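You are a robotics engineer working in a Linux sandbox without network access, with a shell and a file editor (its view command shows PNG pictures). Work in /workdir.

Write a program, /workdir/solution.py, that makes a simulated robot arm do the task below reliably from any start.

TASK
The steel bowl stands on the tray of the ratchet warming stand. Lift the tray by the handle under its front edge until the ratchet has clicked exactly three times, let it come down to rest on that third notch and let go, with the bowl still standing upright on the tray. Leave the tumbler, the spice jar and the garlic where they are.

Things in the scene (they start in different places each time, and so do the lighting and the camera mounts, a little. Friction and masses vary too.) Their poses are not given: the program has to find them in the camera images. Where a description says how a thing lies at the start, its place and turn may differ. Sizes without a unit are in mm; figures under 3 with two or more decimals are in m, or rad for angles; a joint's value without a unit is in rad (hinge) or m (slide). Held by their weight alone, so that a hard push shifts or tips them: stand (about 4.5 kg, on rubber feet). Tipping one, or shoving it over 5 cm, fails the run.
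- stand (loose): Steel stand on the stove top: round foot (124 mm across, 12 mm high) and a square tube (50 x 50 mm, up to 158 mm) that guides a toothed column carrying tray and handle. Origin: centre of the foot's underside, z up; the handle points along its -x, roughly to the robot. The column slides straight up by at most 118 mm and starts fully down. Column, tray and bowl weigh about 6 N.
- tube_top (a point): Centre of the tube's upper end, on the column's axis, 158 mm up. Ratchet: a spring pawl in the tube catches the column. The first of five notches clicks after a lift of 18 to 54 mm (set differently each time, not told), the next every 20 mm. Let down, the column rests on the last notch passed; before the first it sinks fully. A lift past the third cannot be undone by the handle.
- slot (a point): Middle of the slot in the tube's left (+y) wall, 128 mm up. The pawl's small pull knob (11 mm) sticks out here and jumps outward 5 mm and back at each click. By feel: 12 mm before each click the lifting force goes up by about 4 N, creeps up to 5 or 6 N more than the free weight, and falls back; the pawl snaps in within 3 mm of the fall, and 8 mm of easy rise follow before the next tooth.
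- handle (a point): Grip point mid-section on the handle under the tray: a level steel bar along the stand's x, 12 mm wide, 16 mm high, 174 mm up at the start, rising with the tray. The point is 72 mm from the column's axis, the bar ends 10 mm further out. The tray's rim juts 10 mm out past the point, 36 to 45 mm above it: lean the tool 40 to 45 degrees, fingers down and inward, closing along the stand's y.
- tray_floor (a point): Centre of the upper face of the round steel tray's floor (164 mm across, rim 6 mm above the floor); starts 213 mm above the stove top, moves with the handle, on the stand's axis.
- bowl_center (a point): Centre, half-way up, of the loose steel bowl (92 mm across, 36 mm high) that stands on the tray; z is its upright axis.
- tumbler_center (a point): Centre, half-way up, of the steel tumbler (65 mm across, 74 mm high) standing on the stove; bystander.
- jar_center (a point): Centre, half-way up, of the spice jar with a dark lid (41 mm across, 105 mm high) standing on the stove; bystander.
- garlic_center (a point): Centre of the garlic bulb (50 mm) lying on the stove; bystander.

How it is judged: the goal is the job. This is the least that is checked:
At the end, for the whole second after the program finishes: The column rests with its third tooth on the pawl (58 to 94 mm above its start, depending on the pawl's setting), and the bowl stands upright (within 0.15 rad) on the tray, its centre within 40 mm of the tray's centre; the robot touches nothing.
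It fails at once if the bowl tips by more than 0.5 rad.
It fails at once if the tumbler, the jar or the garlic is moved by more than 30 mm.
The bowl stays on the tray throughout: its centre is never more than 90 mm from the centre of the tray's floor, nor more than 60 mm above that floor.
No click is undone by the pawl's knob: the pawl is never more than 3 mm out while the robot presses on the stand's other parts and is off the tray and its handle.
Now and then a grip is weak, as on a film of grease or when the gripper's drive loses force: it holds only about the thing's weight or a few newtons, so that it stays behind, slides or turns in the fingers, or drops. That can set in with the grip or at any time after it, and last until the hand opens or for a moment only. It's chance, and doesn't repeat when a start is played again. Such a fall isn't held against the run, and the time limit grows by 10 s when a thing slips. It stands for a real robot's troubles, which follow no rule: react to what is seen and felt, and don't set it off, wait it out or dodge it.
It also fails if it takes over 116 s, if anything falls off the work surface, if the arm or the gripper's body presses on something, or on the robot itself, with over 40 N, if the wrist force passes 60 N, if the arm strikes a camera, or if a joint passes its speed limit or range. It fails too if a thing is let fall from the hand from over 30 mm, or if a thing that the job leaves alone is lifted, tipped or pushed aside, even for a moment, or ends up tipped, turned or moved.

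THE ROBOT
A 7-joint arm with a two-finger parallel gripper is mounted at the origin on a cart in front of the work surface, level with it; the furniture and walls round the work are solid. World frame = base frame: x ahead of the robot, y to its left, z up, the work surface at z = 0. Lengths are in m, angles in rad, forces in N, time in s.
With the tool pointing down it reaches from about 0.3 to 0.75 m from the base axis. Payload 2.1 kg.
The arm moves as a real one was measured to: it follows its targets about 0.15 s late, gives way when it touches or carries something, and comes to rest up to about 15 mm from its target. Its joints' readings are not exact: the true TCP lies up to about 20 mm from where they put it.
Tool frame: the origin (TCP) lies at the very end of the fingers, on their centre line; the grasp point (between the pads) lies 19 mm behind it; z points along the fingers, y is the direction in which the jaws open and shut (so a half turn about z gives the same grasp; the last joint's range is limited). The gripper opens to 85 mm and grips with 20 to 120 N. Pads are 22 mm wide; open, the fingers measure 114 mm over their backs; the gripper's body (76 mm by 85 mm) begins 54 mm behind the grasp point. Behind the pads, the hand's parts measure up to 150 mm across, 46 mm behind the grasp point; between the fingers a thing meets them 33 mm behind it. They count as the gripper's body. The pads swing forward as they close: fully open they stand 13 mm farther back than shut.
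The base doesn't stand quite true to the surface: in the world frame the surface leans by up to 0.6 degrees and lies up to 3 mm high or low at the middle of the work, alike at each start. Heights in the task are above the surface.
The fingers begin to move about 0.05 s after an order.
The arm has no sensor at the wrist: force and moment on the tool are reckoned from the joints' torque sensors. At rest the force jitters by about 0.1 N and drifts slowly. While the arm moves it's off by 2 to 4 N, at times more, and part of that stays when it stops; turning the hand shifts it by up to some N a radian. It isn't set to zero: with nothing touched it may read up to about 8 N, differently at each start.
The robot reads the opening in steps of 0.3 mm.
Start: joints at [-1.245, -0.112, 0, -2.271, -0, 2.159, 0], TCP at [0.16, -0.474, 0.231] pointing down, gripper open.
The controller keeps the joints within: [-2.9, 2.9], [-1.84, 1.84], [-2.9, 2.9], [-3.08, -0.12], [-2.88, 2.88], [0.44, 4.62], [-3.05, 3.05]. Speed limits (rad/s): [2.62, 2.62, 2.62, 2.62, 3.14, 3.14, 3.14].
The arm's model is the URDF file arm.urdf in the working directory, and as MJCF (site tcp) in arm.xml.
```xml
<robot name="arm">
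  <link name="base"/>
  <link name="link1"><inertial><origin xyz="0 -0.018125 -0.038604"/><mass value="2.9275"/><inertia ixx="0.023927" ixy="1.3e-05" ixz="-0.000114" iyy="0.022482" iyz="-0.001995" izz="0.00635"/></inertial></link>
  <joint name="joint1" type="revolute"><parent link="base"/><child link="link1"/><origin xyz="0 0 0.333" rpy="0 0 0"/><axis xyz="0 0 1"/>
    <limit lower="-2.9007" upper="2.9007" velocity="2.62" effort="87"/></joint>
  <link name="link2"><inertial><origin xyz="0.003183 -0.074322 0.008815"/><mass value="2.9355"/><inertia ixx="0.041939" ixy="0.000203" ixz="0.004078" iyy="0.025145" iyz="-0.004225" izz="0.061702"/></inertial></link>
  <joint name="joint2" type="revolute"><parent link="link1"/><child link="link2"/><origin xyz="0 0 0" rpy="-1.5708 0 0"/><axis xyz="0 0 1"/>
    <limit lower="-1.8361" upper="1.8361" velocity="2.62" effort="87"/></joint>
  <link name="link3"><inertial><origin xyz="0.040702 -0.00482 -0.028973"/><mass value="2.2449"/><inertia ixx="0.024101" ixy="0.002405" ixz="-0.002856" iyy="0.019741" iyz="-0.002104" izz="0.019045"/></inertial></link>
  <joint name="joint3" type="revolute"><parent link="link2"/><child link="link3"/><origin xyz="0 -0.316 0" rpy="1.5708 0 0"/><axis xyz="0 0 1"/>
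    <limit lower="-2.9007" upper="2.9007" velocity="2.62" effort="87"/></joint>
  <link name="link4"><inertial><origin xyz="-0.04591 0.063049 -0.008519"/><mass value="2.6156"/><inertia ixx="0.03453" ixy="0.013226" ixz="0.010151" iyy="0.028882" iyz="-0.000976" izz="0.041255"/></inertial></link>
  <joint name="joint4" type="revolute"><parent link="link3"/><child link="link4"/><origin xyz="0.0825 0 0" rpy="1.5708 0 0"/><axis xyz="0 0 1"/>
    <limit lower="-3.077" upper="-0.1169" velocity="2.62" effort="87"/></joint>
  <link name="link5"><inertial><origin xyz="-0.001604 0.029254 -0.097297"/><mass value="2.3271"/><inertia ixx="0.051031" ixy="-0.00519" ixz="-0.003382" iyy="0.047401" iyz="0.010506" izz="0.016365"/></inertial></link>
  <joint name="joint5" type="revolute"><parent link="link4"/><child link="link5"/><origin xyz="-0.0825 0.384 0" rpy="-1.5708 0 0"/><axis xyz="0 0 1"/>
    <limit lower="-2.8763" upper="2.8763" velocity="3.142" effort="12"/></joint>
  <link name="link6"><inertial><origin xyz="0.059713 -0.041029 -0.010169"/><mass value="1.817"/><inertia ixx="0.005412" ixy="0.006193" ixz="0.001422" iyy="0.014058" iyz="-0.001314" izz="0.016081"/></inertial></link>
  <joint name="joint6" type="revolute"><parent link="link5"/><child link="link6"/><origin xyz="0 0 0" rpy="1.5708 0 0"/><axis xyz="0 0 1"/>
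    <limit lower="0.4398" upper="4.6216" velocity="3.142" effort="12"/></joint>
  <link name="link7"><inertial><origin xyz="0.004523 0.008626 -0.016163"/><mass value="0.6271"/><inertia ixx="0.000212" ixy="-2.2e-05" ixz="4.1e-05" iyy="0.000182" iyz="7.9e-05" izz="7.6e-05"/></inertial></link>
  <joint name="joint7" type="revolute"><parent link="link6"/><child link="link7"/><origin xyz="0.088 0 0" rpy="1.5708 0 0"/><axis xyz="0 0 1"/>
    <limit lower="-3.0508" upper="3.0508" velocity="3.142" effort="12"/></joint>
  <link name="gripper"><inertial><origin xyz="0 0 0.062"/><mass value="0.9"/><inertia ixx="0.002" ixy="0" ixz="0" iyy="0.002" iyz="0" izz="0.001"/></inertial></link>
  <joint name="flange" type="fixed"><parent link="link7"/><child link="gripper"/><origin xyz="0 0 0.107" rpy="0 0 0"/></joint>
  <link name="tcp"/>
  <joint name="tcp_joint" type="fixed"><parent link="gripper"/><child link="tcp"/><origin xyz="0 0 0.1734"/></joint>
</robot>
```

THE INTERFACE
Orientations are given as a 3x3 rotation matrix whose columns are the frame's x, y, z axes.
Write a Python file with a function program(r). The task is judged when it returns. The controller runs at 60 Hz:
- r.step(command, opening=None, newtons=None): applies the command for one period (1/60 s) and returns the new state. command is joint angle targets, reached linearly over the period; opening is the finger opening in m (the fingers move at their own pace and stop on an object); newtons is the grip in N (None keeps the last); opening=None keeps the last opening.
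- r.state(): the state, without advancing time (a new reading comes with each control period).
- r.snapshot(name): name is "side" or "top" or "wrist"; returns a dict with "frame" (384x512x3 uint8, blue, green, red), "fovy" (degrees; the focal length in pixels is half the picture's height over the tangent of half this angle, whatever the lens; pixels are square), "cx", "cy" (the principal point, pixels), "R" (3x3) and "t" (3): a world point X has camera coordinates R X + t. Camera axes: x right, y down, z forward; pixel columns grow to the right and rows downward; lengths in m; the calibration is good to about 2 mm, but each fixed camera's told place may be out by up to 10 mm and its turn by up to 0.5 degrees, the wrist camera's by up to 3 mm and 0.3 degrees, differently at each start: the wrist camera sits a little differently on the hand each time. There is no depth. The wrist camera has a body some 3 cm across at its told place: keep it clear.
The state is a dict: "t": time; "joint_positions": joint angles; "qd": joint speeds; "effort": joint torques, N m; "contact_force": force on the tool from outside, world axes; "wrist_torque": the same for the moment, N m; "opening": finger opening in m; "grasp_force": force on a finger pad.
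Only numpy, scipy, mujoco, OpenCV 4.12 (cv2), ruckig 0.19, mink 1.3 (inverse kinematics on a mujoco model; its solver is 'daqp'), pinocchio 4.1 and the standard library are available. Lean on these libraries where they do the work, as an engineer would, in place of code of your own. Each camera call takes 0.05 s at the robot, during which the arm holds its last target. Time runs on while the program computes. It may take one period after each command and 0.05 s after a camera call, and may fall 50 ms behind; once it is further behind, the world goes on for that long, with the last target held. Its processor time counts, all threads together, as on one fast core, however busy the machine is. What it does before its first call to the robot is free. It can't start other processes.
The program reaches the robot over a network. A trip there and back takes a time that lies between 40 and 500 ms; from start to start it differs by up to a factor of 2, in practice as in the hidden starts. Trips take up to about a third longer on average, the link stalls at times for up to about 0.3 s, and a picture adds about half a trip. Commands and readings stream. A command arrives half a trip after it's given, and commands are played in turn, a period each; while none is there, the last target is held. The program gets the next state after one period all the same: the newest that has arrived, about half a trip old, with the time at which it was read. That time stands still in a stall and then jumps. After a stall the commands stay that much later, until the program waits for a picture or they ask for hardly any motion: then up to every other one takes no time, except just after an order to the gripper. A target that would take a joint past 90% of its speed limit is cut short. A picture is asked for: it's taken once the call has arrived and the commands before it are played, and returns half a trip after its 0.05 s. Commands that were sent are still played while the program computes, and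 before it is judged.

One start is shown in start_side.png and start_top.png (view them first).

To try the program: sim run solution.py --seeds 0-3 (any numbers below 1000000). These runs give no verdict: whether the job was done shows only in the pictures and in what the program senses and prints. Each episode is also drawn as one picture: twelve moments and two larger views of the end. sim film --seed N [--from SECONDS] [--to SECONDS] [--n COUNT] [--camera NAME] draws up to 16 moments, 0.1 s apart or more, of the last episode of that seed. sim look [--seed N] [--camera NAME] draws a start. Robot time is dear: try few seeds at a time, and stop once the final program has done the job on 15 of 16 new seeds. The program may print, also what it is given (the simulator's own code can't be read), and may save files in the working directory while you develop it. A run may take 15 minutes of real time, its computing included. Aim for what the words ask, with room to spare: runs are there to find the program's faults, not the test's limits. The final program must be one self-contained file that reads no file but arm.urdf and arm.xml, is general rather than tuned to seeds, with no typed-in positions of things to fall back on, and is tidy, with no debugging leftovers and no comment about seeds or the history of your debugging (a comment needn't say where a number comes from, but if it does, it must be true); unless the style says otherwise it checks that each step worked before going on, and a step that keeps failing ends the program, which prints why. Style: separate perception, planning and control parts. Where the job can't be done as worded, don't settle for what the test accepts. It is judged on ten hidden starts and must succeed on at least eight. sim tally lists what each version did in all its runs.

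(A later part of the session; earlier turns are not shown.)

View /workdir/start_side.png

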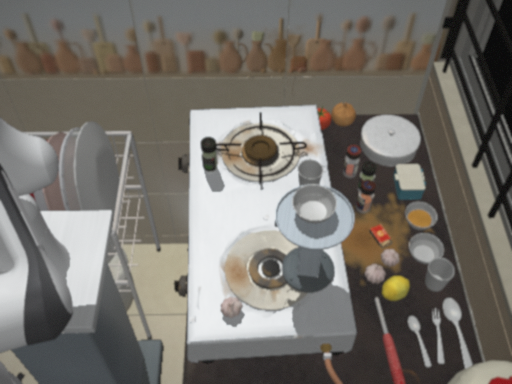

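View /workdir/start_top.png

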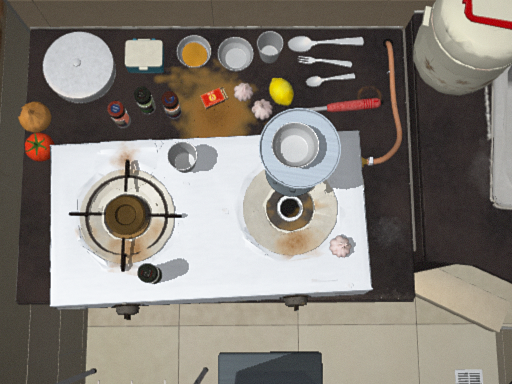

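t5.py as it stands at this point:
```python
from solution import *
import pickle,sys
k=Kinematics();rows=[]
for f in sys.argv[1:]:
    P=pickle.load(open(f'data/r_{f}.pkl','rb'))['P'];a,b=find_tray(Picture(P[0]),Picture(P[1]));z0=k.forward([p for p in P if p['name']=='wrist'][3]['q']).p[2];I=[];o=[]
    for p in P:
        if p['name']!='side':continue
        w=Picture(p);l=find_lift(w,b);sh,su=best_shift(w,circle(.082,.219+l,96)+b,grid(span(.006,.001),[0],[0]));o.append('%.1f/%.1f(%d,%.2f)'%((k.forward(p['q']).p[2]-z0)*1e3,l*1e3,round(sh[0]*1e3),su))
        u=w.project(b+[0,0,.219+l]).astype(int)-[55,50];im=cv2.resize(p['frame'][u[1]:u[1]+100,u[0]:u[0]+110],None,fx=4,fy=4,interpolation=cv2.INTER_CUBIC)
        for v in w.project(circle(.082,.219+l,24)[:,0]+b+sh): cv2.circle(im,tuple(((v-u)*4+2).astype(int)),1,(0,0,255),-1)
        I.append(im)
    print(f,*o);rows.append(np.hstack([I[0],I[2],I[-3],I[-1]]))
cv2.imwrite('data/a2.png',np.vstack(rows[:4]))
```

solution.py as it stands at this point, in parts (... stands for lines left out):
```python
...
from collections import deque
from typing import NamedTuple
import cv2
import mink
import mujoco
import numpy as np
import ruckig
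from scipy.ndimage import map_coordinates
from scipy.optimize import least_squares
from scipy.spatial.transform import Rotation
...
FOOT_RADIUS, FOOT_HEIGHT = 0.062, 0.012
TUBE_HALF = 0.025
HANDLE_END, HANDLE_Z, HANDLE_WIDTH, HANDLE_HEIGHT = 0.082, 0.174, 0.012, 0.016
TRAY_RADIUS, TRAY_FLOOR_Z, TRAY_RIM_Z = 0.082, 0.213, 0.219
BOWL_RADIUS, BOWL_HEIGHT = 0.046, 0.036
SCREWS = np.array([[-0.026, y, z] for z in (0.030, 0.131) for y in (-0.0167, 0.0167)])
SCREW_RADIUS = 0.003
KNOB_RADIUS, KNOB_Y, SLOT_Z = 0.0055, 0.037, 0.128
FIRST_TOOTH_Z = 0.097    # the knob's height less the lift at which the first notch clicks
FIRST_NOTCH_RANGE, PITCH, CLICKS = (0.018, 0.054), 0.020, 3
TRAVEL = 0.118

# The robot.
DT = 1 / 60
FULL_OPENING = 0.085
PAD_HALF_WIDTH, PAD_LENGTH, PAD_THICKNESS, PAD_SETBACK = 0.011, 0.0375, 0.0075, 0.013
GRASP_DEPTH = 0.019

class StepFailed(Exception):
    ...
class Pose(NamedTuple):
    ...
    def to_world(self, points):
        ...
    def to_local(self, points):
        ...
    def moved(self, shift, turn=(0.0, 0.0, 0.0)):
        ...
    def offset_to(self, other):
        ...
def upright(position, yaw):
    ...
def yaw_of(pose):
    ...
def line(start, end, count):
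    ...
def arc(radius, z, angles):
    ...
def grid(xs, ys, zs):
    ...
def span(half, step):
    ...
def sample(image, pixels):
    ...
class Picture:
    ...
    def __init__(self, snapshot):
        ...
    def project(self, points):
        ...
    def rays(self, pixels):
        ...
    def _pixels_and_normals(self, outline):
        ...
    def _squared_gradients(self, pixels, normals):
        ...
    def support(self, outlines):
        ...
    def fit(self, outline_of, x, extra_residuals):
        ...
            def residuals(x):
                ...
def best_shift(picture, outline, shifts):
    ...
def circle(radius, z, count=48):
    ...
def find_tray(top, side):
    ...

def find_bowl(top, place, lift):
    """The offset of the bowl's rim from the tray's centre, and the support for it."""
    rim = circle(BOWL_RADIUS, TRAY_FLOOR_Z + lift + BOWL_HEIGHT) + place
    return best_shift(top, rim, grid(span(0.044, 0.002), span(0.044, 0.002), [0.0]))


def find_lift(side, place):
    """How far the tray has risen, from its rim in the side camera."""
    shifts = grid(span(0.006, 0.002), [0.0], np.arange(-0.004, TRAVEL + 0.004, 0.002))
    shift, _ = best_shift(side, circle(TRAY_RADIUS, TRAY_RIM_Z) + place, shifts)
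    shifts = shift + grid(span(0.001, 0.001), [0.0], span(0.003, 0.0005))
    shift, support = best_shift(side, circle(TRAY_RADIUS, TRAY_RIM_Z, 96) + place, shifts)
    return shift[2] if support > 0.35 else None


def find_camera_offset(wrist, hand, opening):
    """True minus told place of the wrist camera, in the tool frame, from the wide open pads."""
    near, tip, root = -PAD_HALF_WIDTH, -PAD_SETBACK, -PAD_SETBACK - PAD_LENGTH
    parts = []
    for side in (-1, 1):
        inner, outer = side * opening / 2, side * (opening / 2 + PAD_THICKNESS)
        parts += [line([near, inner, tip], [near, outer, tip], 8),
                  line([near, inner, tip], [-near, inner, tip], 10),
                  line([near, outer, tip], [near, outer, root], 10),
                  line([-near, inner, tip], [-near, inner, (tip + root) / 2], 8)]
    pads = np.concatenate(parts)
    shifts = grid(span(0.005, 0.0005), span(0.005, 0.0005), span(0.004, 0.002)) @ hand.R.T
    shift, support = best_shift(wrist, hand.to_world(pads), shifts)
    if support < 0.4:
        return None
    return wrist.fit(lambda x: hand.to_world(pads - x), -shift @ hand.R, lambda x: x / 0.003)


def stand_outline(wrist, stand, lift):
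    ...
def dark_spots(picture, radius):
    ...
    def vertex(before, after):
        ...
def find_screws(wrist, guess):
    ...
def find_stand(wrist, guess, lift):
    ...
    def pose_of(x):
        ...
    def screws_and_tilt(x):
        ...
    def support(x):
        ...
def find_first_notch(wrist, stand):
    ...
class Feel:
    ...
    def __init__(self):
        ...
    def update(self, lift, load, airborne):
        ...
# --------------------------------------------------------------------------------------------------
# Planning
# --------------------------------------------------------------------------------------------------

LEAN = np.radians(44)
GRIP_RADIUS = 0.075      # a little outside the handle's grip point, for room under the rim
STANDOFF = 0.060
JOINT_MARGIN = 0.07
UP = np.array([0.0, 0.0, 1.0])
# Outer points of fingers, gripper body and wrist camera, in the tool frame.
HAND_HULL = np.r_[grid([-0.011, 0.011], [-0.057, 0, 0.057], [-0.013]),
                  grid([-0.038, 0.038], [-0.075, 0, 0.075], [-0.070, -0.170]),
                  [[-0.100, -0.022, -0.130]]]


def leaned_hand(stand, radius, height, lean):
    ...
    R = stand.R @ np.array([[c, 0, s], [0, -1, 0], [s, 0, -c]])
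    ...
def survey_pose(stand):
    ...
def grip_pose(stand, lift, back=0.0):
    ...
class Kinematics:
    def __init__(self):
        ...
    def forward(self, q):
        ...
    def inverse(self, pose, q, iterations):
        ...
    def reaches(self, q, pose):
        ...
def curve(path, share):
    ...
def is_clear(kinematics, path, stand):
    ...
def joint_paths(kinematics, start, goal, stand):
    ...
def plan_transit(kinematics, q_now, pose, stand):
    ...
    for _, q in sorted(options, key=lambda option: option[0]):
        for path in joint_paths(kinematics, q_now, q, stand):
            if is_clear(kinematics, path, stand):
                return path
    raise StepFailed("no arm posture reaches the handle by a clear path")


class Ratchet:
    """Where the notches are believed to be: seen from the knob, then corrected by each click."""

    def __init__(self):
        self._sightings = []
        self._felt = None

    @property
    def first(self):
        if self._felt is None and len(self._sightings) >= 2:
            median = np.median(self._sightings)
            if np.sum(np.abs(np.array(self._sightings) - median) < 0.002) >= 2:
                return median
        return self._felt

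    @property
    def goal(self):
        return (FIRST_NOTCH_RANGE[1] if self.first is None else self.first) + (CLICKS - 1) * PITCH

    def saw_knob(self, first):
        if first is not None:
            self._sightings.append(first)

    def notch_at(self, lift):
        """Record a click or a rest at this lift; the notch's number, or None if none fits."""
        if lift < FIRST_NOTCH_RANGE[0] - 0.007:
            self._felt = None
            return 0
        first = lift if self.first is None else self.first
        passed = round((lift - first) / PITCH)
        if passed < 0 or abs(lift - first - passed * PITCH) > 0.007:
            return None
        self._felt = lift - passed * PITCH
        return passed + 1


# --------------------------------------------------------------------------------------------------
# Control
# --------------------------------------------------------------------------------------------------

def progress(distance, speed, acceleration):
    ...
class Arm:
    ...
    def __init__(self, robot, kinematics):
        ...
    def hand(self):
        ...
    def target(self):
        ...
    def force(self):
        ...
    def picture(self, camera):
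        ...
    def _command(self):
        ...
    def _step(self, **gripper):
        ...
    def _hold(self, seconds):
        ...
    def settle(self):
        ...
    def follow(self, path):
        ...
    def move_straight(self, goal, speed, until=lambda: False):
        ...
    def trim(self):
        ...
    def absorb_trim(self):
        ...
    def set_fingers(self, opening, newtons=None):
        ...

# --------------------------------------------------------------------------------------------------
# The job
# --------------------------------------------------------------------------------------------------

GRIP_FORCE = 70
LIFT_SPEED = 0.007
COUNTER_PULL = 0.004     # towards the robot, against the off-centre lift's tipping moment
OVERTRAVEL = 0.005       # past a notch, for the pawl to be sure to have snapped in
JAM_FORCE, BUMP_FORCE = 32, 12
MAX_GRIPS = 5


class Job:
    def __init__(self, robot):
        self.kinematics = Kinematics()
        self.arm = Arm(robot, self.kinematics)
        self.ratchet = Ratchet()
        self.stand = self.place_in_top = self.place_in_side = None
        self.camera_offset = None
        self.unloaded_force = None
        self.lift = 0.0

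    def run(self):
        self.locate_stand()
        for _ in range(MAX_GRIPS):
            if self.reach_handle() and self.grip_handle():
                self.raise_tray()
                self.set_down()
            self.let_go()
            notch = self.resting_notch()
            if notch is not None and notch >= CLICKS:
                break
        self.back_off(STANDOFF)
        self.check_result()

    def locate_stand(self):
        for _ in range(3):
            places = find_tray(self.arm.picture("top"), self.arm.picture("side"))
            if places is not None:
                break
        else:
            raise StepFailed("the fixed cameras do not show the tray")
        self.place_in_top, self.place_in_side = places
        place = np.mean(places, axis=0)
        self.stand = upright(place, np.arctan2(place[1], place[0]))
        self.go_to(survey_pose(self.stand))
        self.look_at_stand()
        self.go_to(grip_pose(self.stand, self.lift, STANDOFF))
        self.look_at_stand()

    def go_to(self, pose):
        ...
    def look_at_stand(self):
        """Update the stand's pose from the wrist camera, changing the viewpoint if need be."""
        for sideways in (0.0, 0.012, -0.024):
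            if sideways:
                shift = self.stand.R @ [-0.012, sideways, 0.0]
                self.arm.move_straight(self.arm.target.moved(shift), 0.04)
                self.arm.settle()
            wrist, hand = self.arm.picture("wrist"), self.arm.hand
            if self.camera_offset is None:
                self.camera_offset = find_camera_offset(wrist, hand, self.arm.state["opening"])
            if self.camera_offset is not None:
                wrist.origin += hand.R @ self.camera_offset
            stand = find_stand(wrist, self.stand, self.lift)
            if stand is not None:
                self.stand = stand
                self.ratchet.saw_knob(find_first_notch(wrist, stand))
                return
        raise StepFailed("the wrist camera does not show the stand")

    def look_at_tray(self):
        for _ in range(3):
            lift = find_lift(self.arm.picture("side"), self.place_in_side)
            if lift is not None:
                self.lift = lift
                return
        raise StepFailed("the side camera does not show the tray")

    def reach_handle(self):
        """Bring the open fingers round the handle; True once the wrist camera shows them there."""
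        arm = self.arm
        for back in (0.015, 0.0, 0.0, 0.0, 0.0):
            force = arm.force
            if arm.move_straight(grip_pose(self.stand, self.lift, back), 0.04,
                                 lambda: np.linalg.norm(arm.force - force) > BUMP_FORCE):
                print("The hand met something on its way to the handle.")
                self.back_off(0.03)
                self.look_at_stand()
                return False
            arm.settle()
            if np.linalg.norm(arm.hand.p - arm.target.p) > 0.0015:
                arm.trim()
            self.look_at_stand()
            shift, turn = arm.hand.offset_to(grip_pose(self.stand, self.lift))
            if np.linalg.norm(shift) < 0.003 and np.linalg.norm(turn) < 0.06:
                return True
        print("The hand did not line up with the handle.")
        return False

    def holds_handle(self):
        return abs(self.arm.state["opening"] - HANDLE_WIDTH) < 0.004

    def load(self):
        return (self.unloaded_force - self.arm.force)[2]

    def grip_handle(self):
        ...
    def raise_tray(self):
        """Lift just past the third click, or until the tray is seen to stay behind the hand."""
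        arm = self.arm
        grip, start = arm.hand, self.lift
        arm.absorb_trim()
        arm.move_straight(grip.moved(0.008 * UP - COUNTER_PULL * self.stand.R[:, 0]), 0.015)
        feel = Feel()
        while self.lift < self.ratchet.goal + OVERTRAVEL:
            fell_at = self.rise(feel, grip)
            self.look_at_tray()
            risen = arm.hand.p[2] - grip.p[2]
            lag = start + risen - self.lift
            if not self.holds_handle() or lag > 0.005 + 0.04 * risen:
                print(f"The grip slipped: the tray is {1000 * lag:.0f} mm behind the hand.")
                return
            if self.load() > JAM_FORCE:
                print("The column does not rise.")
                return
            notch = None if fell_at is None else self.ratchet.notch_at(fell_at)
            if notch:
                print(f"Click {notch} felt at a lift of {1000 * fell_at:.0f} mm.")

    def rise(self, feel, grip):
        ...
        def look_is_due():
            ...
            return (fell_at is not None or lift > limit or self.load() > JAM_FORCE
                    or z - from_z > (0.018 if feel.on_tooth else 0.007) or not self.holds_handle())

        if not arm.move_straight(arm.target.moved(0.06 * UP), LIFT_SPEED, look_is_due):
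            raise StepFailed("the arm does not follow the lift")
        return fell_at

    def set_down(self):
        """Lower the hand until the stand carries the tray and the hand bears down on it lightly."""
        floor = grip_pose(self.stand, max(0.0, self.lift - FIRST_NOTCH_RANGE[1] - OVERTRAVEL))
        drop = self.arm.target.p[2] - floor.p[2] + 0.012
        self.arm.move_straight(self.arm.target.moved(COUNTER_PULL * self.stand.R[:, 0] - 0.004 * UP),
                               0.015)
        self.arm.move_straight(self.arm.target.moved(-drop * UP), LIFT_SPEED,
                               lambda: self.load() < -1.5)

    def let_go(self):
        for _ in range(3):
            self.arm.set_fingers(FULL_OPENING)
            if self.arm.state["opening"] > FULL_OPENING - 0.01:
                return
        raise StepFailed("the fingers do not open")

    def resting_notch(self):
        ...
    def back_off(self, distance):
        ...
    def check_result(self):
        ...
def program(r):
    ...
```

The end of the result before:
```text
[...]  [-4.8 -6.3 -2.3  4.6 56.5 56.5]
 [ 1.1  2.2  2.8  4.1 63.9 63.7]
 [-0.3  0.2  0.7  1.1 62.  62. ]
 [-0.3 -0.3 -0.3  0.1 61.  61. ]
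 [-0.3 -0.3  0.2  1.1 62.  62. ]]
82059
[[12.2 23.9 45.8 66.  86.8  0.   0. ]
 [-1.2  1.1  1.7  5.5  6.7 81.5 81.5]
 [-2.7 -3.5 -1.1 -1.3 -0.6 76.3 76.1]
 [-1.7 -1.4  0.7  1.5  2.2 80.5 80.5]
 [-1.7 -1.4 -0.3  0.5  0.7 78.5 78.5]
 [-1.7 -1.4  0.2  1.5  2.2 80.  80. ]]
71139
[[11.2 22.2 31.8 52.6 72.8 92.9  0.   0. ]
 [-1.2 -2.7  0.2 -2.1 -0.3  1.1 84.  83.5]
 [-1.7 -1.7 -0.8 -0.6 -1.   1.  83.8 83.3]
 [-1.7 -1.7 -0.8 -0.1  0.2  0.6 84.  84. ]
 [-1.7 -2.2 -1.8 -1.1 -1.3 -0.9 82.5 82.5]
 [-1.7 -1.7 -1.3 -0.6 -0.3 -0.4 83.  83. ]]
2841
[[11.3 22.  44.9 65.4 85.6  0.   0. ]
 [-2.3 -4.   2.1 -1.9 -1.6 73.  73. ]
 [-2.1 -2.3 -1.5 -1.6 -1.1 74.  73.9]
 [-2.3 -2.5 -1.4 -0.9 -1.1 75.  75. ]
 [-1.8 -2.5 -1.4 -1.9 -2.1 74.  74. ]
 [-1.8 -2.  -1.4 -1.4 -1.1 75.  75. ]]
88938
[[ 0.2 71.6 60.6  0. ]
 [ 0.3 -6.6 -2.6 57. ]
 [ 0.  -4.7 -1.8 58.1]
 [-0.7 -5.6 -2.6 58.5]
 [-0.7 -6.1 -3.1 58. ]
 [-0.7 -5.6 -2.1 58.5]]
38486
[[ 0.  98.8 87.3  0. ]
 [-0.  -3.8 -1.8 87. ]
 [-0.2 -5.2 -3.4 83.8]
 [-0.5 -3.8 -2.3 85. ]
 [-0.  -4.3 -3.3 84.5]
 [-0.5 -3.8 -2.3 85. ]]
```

```bash
cd /workdir; python3 - <<'E'
s=open('solution.py').read()
def rep(a,b):
    global s
    assert s.count(a)==1,a
    s=s.replace(a,b)
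def between(a,b,new):
    global s
    i=s.index(a);j=s.index(b,i);s=s[:i]+new+s[j:]
between("def find_lift","def find_camera_offset",'''def rim_signatures(picture, places):
    """For each place of the tray, the light and dark steps across its rim, as a unit vector."""
    rings = [circle(TRAY_RADIUS - inset, TRAY_RIM_Z, 72)[:, 0]
             for inset in np.arange(0.001, 0.012, 0.002)]
    pixels = picture.project(np.stack(rings, 1) + places[:, None, None])
    steps = np.tanh(np.diff(sample(picture.log_grey, pixels)) / 0.15).reshape(len(places), -1)
    return steps / (np.linalg.norm(steps, axis=1, keepdims=True) + 1e-9)


def find_lift(side, side_at_start, place):
    """How far the tray has risen: roughly from its outline, finely from the look of its rim."""
    shifts = grid(span(0.006, 0.002), [0.0], np.arange(-0.004, TRAVEL + 0.004, 0.002))
    shift, support = best_shift(side, circle(TRAY_RADIUS, TRAY_RIM_Z) + place, shifts)
    if support < 0.35:
        return None
    shifts = grid(span(0.007, 0.001), [0.0], shift[2] + span(0.012, 0.0005))
    likeness = rim_signatures(side, place + shifts) @ rim_signatures(side_at_start, place[None])[0]
    return shifts[likeness.argmax(), 2]


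''')
rep("FIRST_TOOTH_Z = 0.097","FIRST_TOOTH_Z = 0.098")
rep("TRAVEL = 0.118\n","FALL_TO_NOTCH = 0.003\nTRAVEL = 0.118\n")
between("class Ratchet","\n\n# -----",'''class Ratchet:
    """Where the notches are: from the knob if its sightings agree, or else from the first click."""

    def __init__(self):
        self._sightings = []
        self._felt = None

    @property
    def first(self):
        if self._sightings:
            median = np.median(self._sightings)
            if np.sum(np.abs(np.array(self._sightings) - median) < 0.002) >= 2:
                return median
        return self._felt

    @property
    def goal(self):
        """The lift of the wanted notch; its highest possible lift while nothing is known."""
        return (FIRST_NOTCH_RANGE[1] if self.first is None else self.first) + (CLICKS - 1) * PITCH

    def saw_knob(self, first):
        if first is not None:
            self._sightings.append(first)

    def notch_at(self, lift):
        """Note a click or a rest at this lift; returns the notch's number, None if none fits."""
        if lift < FIRST_NOTCH_RANGE[0] - NOTCH_TOLERANCE:
            self._felt = None
            return 0
        if self.first is None:
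            self._felt = lift
        passed = round((lift - self.first) / PITCH)
        fits = passed >= 0 and abs(lift - self.first - passed * PITCH) < NOTCH_TOLERANCE
        return passed + 1 if fits else None
''')
rep("JOINT_MARGIN = 0.07\n","JOINT_MARGIN = 0.07\nNOTCH_TOLERANCE = 0.006\n")
rep("COUNTER_PULL = 0.004 ","COUNTER_PULL = 0.002 ")
rep("        self.camera_offset = None\n        self.unloaded_force = None\n","        self.side_at_start = self.camera_offset = self.unloaded_force = None\n")
rep('''            places = find_tray(self.arm.picture("top"), self.arm.picture("side"))
''','''            top, self.side_at_start = self.arm.picture("top"), self.arm.picture("side")
            places = find_tray(top, self.side_at_start)
''')
rep('picture("side"), self.place_in_side)','picture("side"), self.side_at_start, self.place_in_side)')
rep('''                self.raise_tray()
                self.set_down()
''','''                self.raise_tray()
                self.set_down()
''')
rep("lag > 0.005 + 0.04 * risen","lag > 0.0045 + 0.03 * risen")
rep("self.ratchet.notch_at(fell_at)","self.ratchet.notch_at(fell_at + FALL_TO_NOTCH)")
rep("                self.ratchet.saw_knob(find_first_notch(wrist, stand))\n","                if self.lift < NOTCH_TOLERANCE:\n                    self.ratchet.saw_knob(find_first_notch(wrist, stand))\n")
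between("    def set_down","    def let_go",'''    def set_down(self):
        """Lower the hand until it bears down lightly and the tray is seen at a resting height."""
        arm = self.arm
        lowest = grip_pose(self.stand, -0.012).p[2]
        arm.move_straight(arm.target.moved(COUNTER_PULL * self.stand.R[:, 0] - 0.004 * UP), 0.015)
        for press in (1.5, 8.0):
            arm.move_straight(arm.target.moved((lowest - arm.target.p[2]) * UP), LIFT_SPEED,
                              lambda: self.load() < -press)
            if self.resting_notch() is not None:
                return

''')
open('solution.py','w').write(s)
E
sed -i 's/l=find_lift(w,b)/l=find_lift(w,Picture(P[1]),b)/' t5.py; python3 t5.py 81860 82059 71139 2841
cat > inj.py <<'E'

_os=Arm._step
def _st(s,**g):
    d=s.__dict__
    if g.get('opening')==0: d['z0']=s.hand.p[2];d['n']=d.get('n',0)+1
    elif g.get('opening'): d.pop('z0',0)
    if not g and 'z0' in d and d['n']<=len(AT) and s.hand.p[2]-d['z0']>AT[d['n']-1]:
        g=dict(opening=.0135,newtons=20);d.pop('z0');print('  INJECT',s.state['t'])
    _os(s,**g)
Arm._step=_st
E
(cat solution.py wrap.py inj.py; echo "AT=[.026,.061]") > dev.py; sim run dev.py --seeds 1
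(cat solution.py wrap.py inj.py; echo "AT=[.035]
find_first_notch=lambda *a:None") > dev.py; sim run dev.py --seeds 0
```

```text
81860 62.5/0.0(0,0.69) 9.8/9.5(-3,0.75) 30.8/30.5(2,0.76) 50.8/50.5(0,0.80) 70.9/71.0(3,0.75) 61.7/61.0(4,0.75) 55.9/61.0(4,0.75)
82059 71.2/0.0(-1,0.66) 12.2/10.5(-2,0.69) 23.9/22.5(-6,0.67) 45.8/45.5(-6,0.77) 66.0/66.5(2,0.80) 86.8/87.5(-2,0.77) 71.5/78.5(2,0.79) 70.6/78.5(-3,0.79)
71139 64.2/0.0(-1,0.76) 11.2/9.5(-5,0.81) 22.2/20.0(-5,0.82) 31.8/30.0(-2,0.85) 52.6/51.5(1,0.83) 72.8/71.5(-1,0.78) 92.9/92.0(-2,0.73) 77.0/82.5(-1,0.79) 76.2/82.5(-1,0.79)
2841 66.9/0.0(0,0.83) 11.3/9.5(-1,0.82) 22.0/19.5(-3,0.79) 44.9/43.5(-1,0.79) 65.4/63.5(-1,0.81) 85.6/83.5(-2,0.74) 69.4/74.0(-3,0.71) 68.8/74.0(-3,0.76)
seed 1: stopped at 116.01 s: out of time (116.01 s, 4.02 s of it while the program computed)
  peaks (forces smoothed over 0.04 s; joint_speed as a share of its limit): {'wrist_N': 18.69, 'joint_speed': 0.47}
  printed:
      [17.3] reach_handle True q[-0.35  0.02  0.45 -2.44  1.94  3.01 -2.13] p[0.62 0.02] dyaw 0.27 cam [-2.14 -2.    2.36] knob [45.  45.5 45.  44.5] trip 0.46
      INJECT 26.3917
    The grip slipped: the tray is 14 mm behind the hand.
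      [27.8] raise_tray 17.5
      [42.3] reach_handle True q[-0.36  0.02  0.46 -2.45  1.94  3.01 -2.13] p[0.62 0.02] dyaw 0.28 cam [-2.14 -2.    2.36] knob [45.  45.5 45.  44.5 45.  45. ] trip 0.47
    Click 1 felt at a lift of 41 mm.
      INJECT 59.6
    The grip slipped: the tray is 21 mm behind the hand.
      [61.0] raise_tray 55.0
    The hand did not line up with the handle.
      [85.8] reach_handle False q[-0.36 -0.1   0.45 -2.5   1.64  2.96 -1.82] p[0.62 0.02] dyaw 0.33 cam [-2.14 -2.    2.36] knob [45.  45.5 45.  44.5 45.  45. ] trip 0.47
      [95.0] reach_handle True q[-0.36 -0.1   0.45 -2.5   1.63  2.96 -1.8 ] p[0.62 0.02] dyaw 0.32 cam [-2.14 -2.    2.36] knob [45.  45.5 45.  44.5 45.  45. ] trip 0.46
    Click 2 felt at a lift of 61 mm.
    Click 3 felt at a lift of 81 mm.
      [108.3] raise_tray 92.5
    data/r_38486.pkl
seed 1 drawn, picture: /workdir/pics/film_24_1.png
1 run
seed 0: ran (62.3 s, 2.62 s of it while the program computed)
  peaks (forces smoothed over 0.04 s; joint_speed as a share of its limit): {'wrist_N': 18.69, 'joint_speed': 0.47}
  printed:
      [14.7] reach_handle True q[ 0.37  0.06 -0.55 -2.39 -2.05  3.06  2.19] p[ 0.62 -0.07] dyaw -0.21 cam [-2.67  1.    2.91] knob [] trip 0.28
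    Click 1 felt at a lift of 16 mm.
      INJECT 25.7167
    The grip slipped: the tray is 22 mm behind the hand.
      [26.9] raise_tray 27.0
      [39.0] reach_handle True q[ 0.38  0.01 -0.57 -2.42 -1.9   3.06  2.  ] p[ 0.62 -0.07] dyaw -0.21 cam [-2.67  1.    2.91] knob [] trip 0.29
    Click 2 felt at a lift of 37 mm.
    Click 3 felt at a lift of 56 mm.
      [51.3] raise_tray 68.0
    Done: the tray rests on notch 3, 59 mm up, with the bowl 13 mm from its centre.
    data/r_88938.pkl
seed 0 drawn, picture: /workdir/pics/film_25_0.png
1 run
```

```bash
cd /workdir; cat > t7.py <<'E'
from solution import *
import pickle,sys
np.set_printoptions(suppress=True,linewidth=170,precision=1)
k=Kinematics()
d=pickle.load(open(f'data/r_{sys.argv[1]}.pkl','rb'));P=d['P'];w0=Picture(P[1]);a,b=find_tray(Picture(P[0]),w0);s=upright(a,0);l=0;o=None
for p in P[2:]:
    w=Picture(p);h=k.forward(p['q'])
    if p['name']=='side': l=find_lift(w,w0,b);print('   %.1f side %.1f'%(p['time'],l*1e3))
    if p['name']=='wrist':
        if o is None:o=find_camera_offset(w,h,.0854)
        w.origin+=h.R@o;s=find_stand(w,s,l);g=grip_pose(s,l);c=[x for x in d['S'] if x['t']<p['time']][-1]['cmd']
        print('%.1f'%p['time'],'goal',g.p*1e3,'hand',h.p*1e3,'cmd',k.forward(c).p*1e3,np.degrees(h.offset_to(g)[1]),(c-p['q'])*1e3,'%.2f'%w.support(s.to_world(stand_outline(w,s,l))))
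E
python3 t7.py 38486
```

```text
5.7 goal [568.9  18.7 167.7] hand [459.1  29.  189.2] cmd [458.5  30.6 195. ] [ 1.7 -7.  16. ] [ 10.9 -15.8 -19.7 -12.  -20.5  19.6  11.5] 0.80
10.5 goal [564.1  11.9 162. ] hand [506.5  -2.1 165. ] cmd [512.3  -1.4 167.9] [-1.3  0.3 -0.9] [-24.1   4.9  12.2  10.6  25.  -22.4 -37.9] 0.71
14.8 goal [563.1  10.7 162.4] hand [549.2   7.9 162.9] cmd [552.8   3.7 163.9] [-0.2 -0.4  0.6] [-10.   12.3  13.2  18.9  27.2  28.7 -35.3] 0.64
17.3 goal [561.4  10.5 162.9] hand [562.7  11.  162.2] cmd [565.9   7.3 163.6] [ 0.  -0.4 -0.5] [ -7.2  10.2  11.7  17.7  26.   29.2 -33.8] 0.69
   22.9 side 10.0
   25.3 side 21.0
   27.8 side 17.5
   33.2 side 0.0
   35.1 side 0.0
38.6 goal [562.9  10.3 162.5] hand [545.7   4.7 160.4] cmd [548.4   4.9 165.9] [ 0.4 -0.1  0.6] [ -8.8 -12.7  -5.7  -3.4  24.3 -31.7 -37.3] 0.65
42.3 goal [562.3  10.1 162.5] hand [563.3   9.7 163.1] cmd [566.9  10.7 164.6] [ 0.4  0.4 -1. ] [  0.2   6.    3.3   8.7 -23.2   4.9  30.3] 0.70
   47.9 side 9.0
   50.4 side 20.5
   52.9 side 31.5
   57.3 side 53.0
   61.0 side 55.0
   65.7 side 43.5
   67.6 side 43.0
71.3 goal [567.    7.7 206. ] hand [547.8   7.2 204.9] cmd [548.9   3.6 207.2] [ 0.2 -0.   2.1] [ 20.5   1.7 -16.    5.   24.1  23.7 -32. ] 0.65
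75.1 goal [564.2   9.  205.5] hand [566.9   4.6 206. ] cmd [570.9   5.6 208.3] [ 1.4 -0.4 -1.6] [  2.1   4.  -12.5   8.7 -21.2 -20.7  13.5] 0.67
78.6 goal [566.3   6.7 206.3] hand [564.7   9.6 204. ] cmd [566.5   8.8 208.3] [-0.5  0.5  2.7] [  3.5  -3.8   1.8   5.2  25.9  13.6 -30.3] 0.60
82.2 goal [564.9   9.4 204.7] hand [567.8   6.5 205.4] cmd [567.8   8.  209.7] [ 0.3 -0.4 -2.8] [ -8.6 -12.8  -4.6  -3.5 -27.5 -32.9  33.5] 0.68
85.8 goal [565.5   7.  205.7] hand [565.4  10.3 204.6] cmd [565.1   7.7 208.6] [-0.5  0.1  2.1] [  5.9  -7.9   2.   -0.2  24.9  22.9 -28.3] 0.54
   87.8 side 43.5
91.2 goal [565.3   9.5 205.3] hand [551.3   1.6 206. ] cmd [547.    3.  210.9] [ 0.1 -0.1 -2.1] [ -9.2 -28.5  -5.3 -17.2 -20.5 -39.2   2.7] 0.68
95.0 goal [564.3   7.8 206.5] hand [565.4   9.7 204.9] cmd [569.4   7.7 207.7] [0.3 0.  0.5] [ 7.4  8.6  3.3 13.4 14.6 31.8 13.8] 0.56
   100.7 side 52.0
   104.8 side 73.0
   108.3 side 92.5
   114.1 side 83.0
```

```bash
cd /workdir; python3 - <<'E'
s=open('solution.py').read()
def between(a,b,new):
    global s
    i=s.index(a);j=s.index(b,i);s=s[:i]+new+s[j:]
between("    def reach_handle","    def holds_handle",'''    def approach(self, pose):
        """Move near the handle and look again; False if the hand met something and backed off."""
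        arm, force = self.arm, self.arm.force
        bumped = arm.move_straight(pose, 0.04,
                                   lambda: np.linalg.norm(arm.force - force) > BUMP_FORCE)
        if bumped:
            print("The hand met something on its way to the handle.")
            self.back_off(0.04)
        else:
            arm.settle()
            if np.linalg.norm(arm.hand.p - arm.target.p) > 0.0015:
                arm.trim()
        self.look_at_stand()
        return not bumped

    def reach_handle(self):
        """Bring the open fingers round the handle; True once the wrist camera shows them there."""
        is_far = np.linalg.norm(self.arm.hand.p - grip_pose(self.stand, self.lift).p) > 0.03
        if is_far and not self.approach(grip_pose(self.stand, self.lift, back=0.015)):
            return False
        pose = grip_pose(self.stand, self.lift)
        for _ in range(3):
            if not self.approach(pose):
                return False
            shift, turn = self.arm.hand.offset_to(grip_pose(self.stand, self.lift))
            if np.linalg.norm(shift) < 0.0045 and np.linalg.norm(turn) < 0.07:
                return True
            pose = pose.moved(shift / 2, turn / 2)  # a full correction overshoots if joints reverse
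        print("The hand did not line up with the handle.")
        return False

''')
open('solution.py','w').write(s)
E
(cat solution.py wrap.py inj.py; echo "AT=[.026,.061]") > dev.py; sim run dev.py --seeds 1
cat solution.py wrap.py > dev.py; sim run dev.py --seeds 11,15,20,25
```

```text
seed 1: ran (94.01 s, 2.63 s of it while the program computed)
  peaks (forces smoothed over 0.04 s; joint_speed as a share of its limit): {'wrist_N': 18.58, 'joint_speed': 0.47}
  printed:
      [17.3] reach_handle True q[-0.35  0.02  0.45 -2.44  1.96  3.02 -2.15] p[0.62 0.02] dyaw 0.28 cam [-2.14 -2.    2.38] knob [44.5 45.5 45.  45. ] trip 0.41
      INJECT 26.3583
    The grip slipped: the tray is 14 mm behind the hand.
      [27.8] raise_tray 17.5
      [38.0] reach_handle True q[-0.36  0.02  0.46 -2.45  1.97  3.01 -2.16] p[0.62 0.02] dyaw 0.28 cam [-2.14 -2.    2.38] knob [44.5 45.5 45.  45.  45. ] trip 0.43
    Click 1 felt at a lift of 43 mm.
      INJECT 55.225
    The grip slipped: the tray is 22 mm behind the hand.
      [56.6] raise_tray 55.0
      [67.3] reach_handle True q[-0.35 -0.11  0.46 -2.51  1.63  2.98 -1.77] p[0.62 0.02] dyaw 0.29 cam [-2.14 -2.    2.38] knob [44.5 45.5 45.  45.  45. ] trip 0.44
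    Click 2 felt at a lift of 62 mm.
    Click 3 felt at a lift of 82 mm.
      [80.8] raise_tray 94.0
    Done: the tray rests on notch 3, 84 mm up, with the bowl 13 mm from its centre.
    data/r_38486.pkl
seed 1 drawn, picture: /workdir/pics/film_26_1.png
1 run
seed 11: ran (49.58 s, 2.13 s of it while the program computed)
  peaks (forces smoothed over 0.04 s; joint_speed as a share of its limit): {'wrist_N': 19.89, 'joint_speed': 0.34}
  printed:
      [16.6] reach_handle True q[ 0.83 -0.23 -0.77 -2.62 -2.69  3.11  2.47] p[0.51 0.11] dyaw 0.02 cam [-3.41  0.84  1.3 ] knob [50.5 51.  51.  50.5] trip 0.24
    Click 1 felt at a lift of 48 mm.
    Click 2 felt at a lift of 67 mm.
    Click 3 felt at a lift of 88 mm.
      [38.5] raise_tray 101.0
    Done: the tray rests on notch 3, 90 mm up, with the bowl 13 mm from its centre.
    data/r_19874.pkl
seed 15: ran (45.62 s, 2.0 s of it while the program computed)
  peaks (forces smoothed over 0.04 s; joint_speed as a share of its limit): {'wrist_N': 19.73, 'joint_speed': 0.32}
  printed:
      [16.9] reach_handle True q[ 0.21  0.3   0.56 -2.39  1.56  3.94 -0.74] p[0.58 0.13] dyaw -0.54 cam [-0.41 -2.71  3.67] knob [30.  29.5 30. ] trip 0.25
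    Click 1 felt at a lift of 26 mm.
    Click 2 felt at a lift of 46 mm.
    Click 3 felt at a lift of 66 mm.
      [34.9] raise_tray 79.5
    Done: the tray rests on notch 3, 70 mm up, with the bowl 13 mm from its centre.
    data/r_96521.pkl
seed 20: ran (49.41 s, 2.13 s of it while the program computed)
  peaks (forces smoothed over 0.04 s; joint_speed as a share of its limit): {'wrist_N': 19.31, 'joint_speed': 0.47}
  printed:
      [16.7] reach_handle True q[ 0.44  0.08 -0.48 -2.36 -2.23  3.1   2.32] p[0.63 0.03] dyaw -0.17 cam [-0.84  0.13  2.77] knob [33.5 33.5 33.5 33.5] trip 0.39
    Click 1 felt at a lift of 31 mm.
    Click 2 felt at a lift of 51 mm.
    Click 3 felt at a lift of 71 mm.
      [36.6] raise_tray 82.5
    Done: the tray rests on notch 3, 73 mm up, with the bowl 17 mm from its centre.
    data/r_101.pkl
seed 25: ran (43.8 s, 2.13 s of it while the program computed)
  peaks (forces smoothed over 0.04 s; joint_speed as a share of its limit): {'wrist_N': 20.9, 'joint_speed': 0.47}
  printed:
      [16.3] reach_handle True q[-1.58 -0.57  1.79 -2.4   2.03  2.95 -1.44] p[0.64 0.  ] dyaw -0.09 cam [-2.34 -1.81  2.12] knob [31.  31.  31.5 31. ] trip 0.28
    Click 1 felt at a lift of 28 mm.
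    Click 2 felt at a lift of 50 mm.
    Click 3 felt at a lift of 71 mm.
      [33.9] raise_tray 79.0
    Done: the tray rests on notch 3, 74 mm up, with the bowl 4 mm from its centre.
    data/r_46227.pkl
seed 11 drawn, picture: /workdir/pics/film_30_11.png
seed 15 drawn, picture: /workdir/pics/film_30_15.png
seed 20 drawn, picture: /workdir/pics/film_30_20.png
seed 25 drawn, picture: /workdir/pics/film_30_25.png
4 run
```

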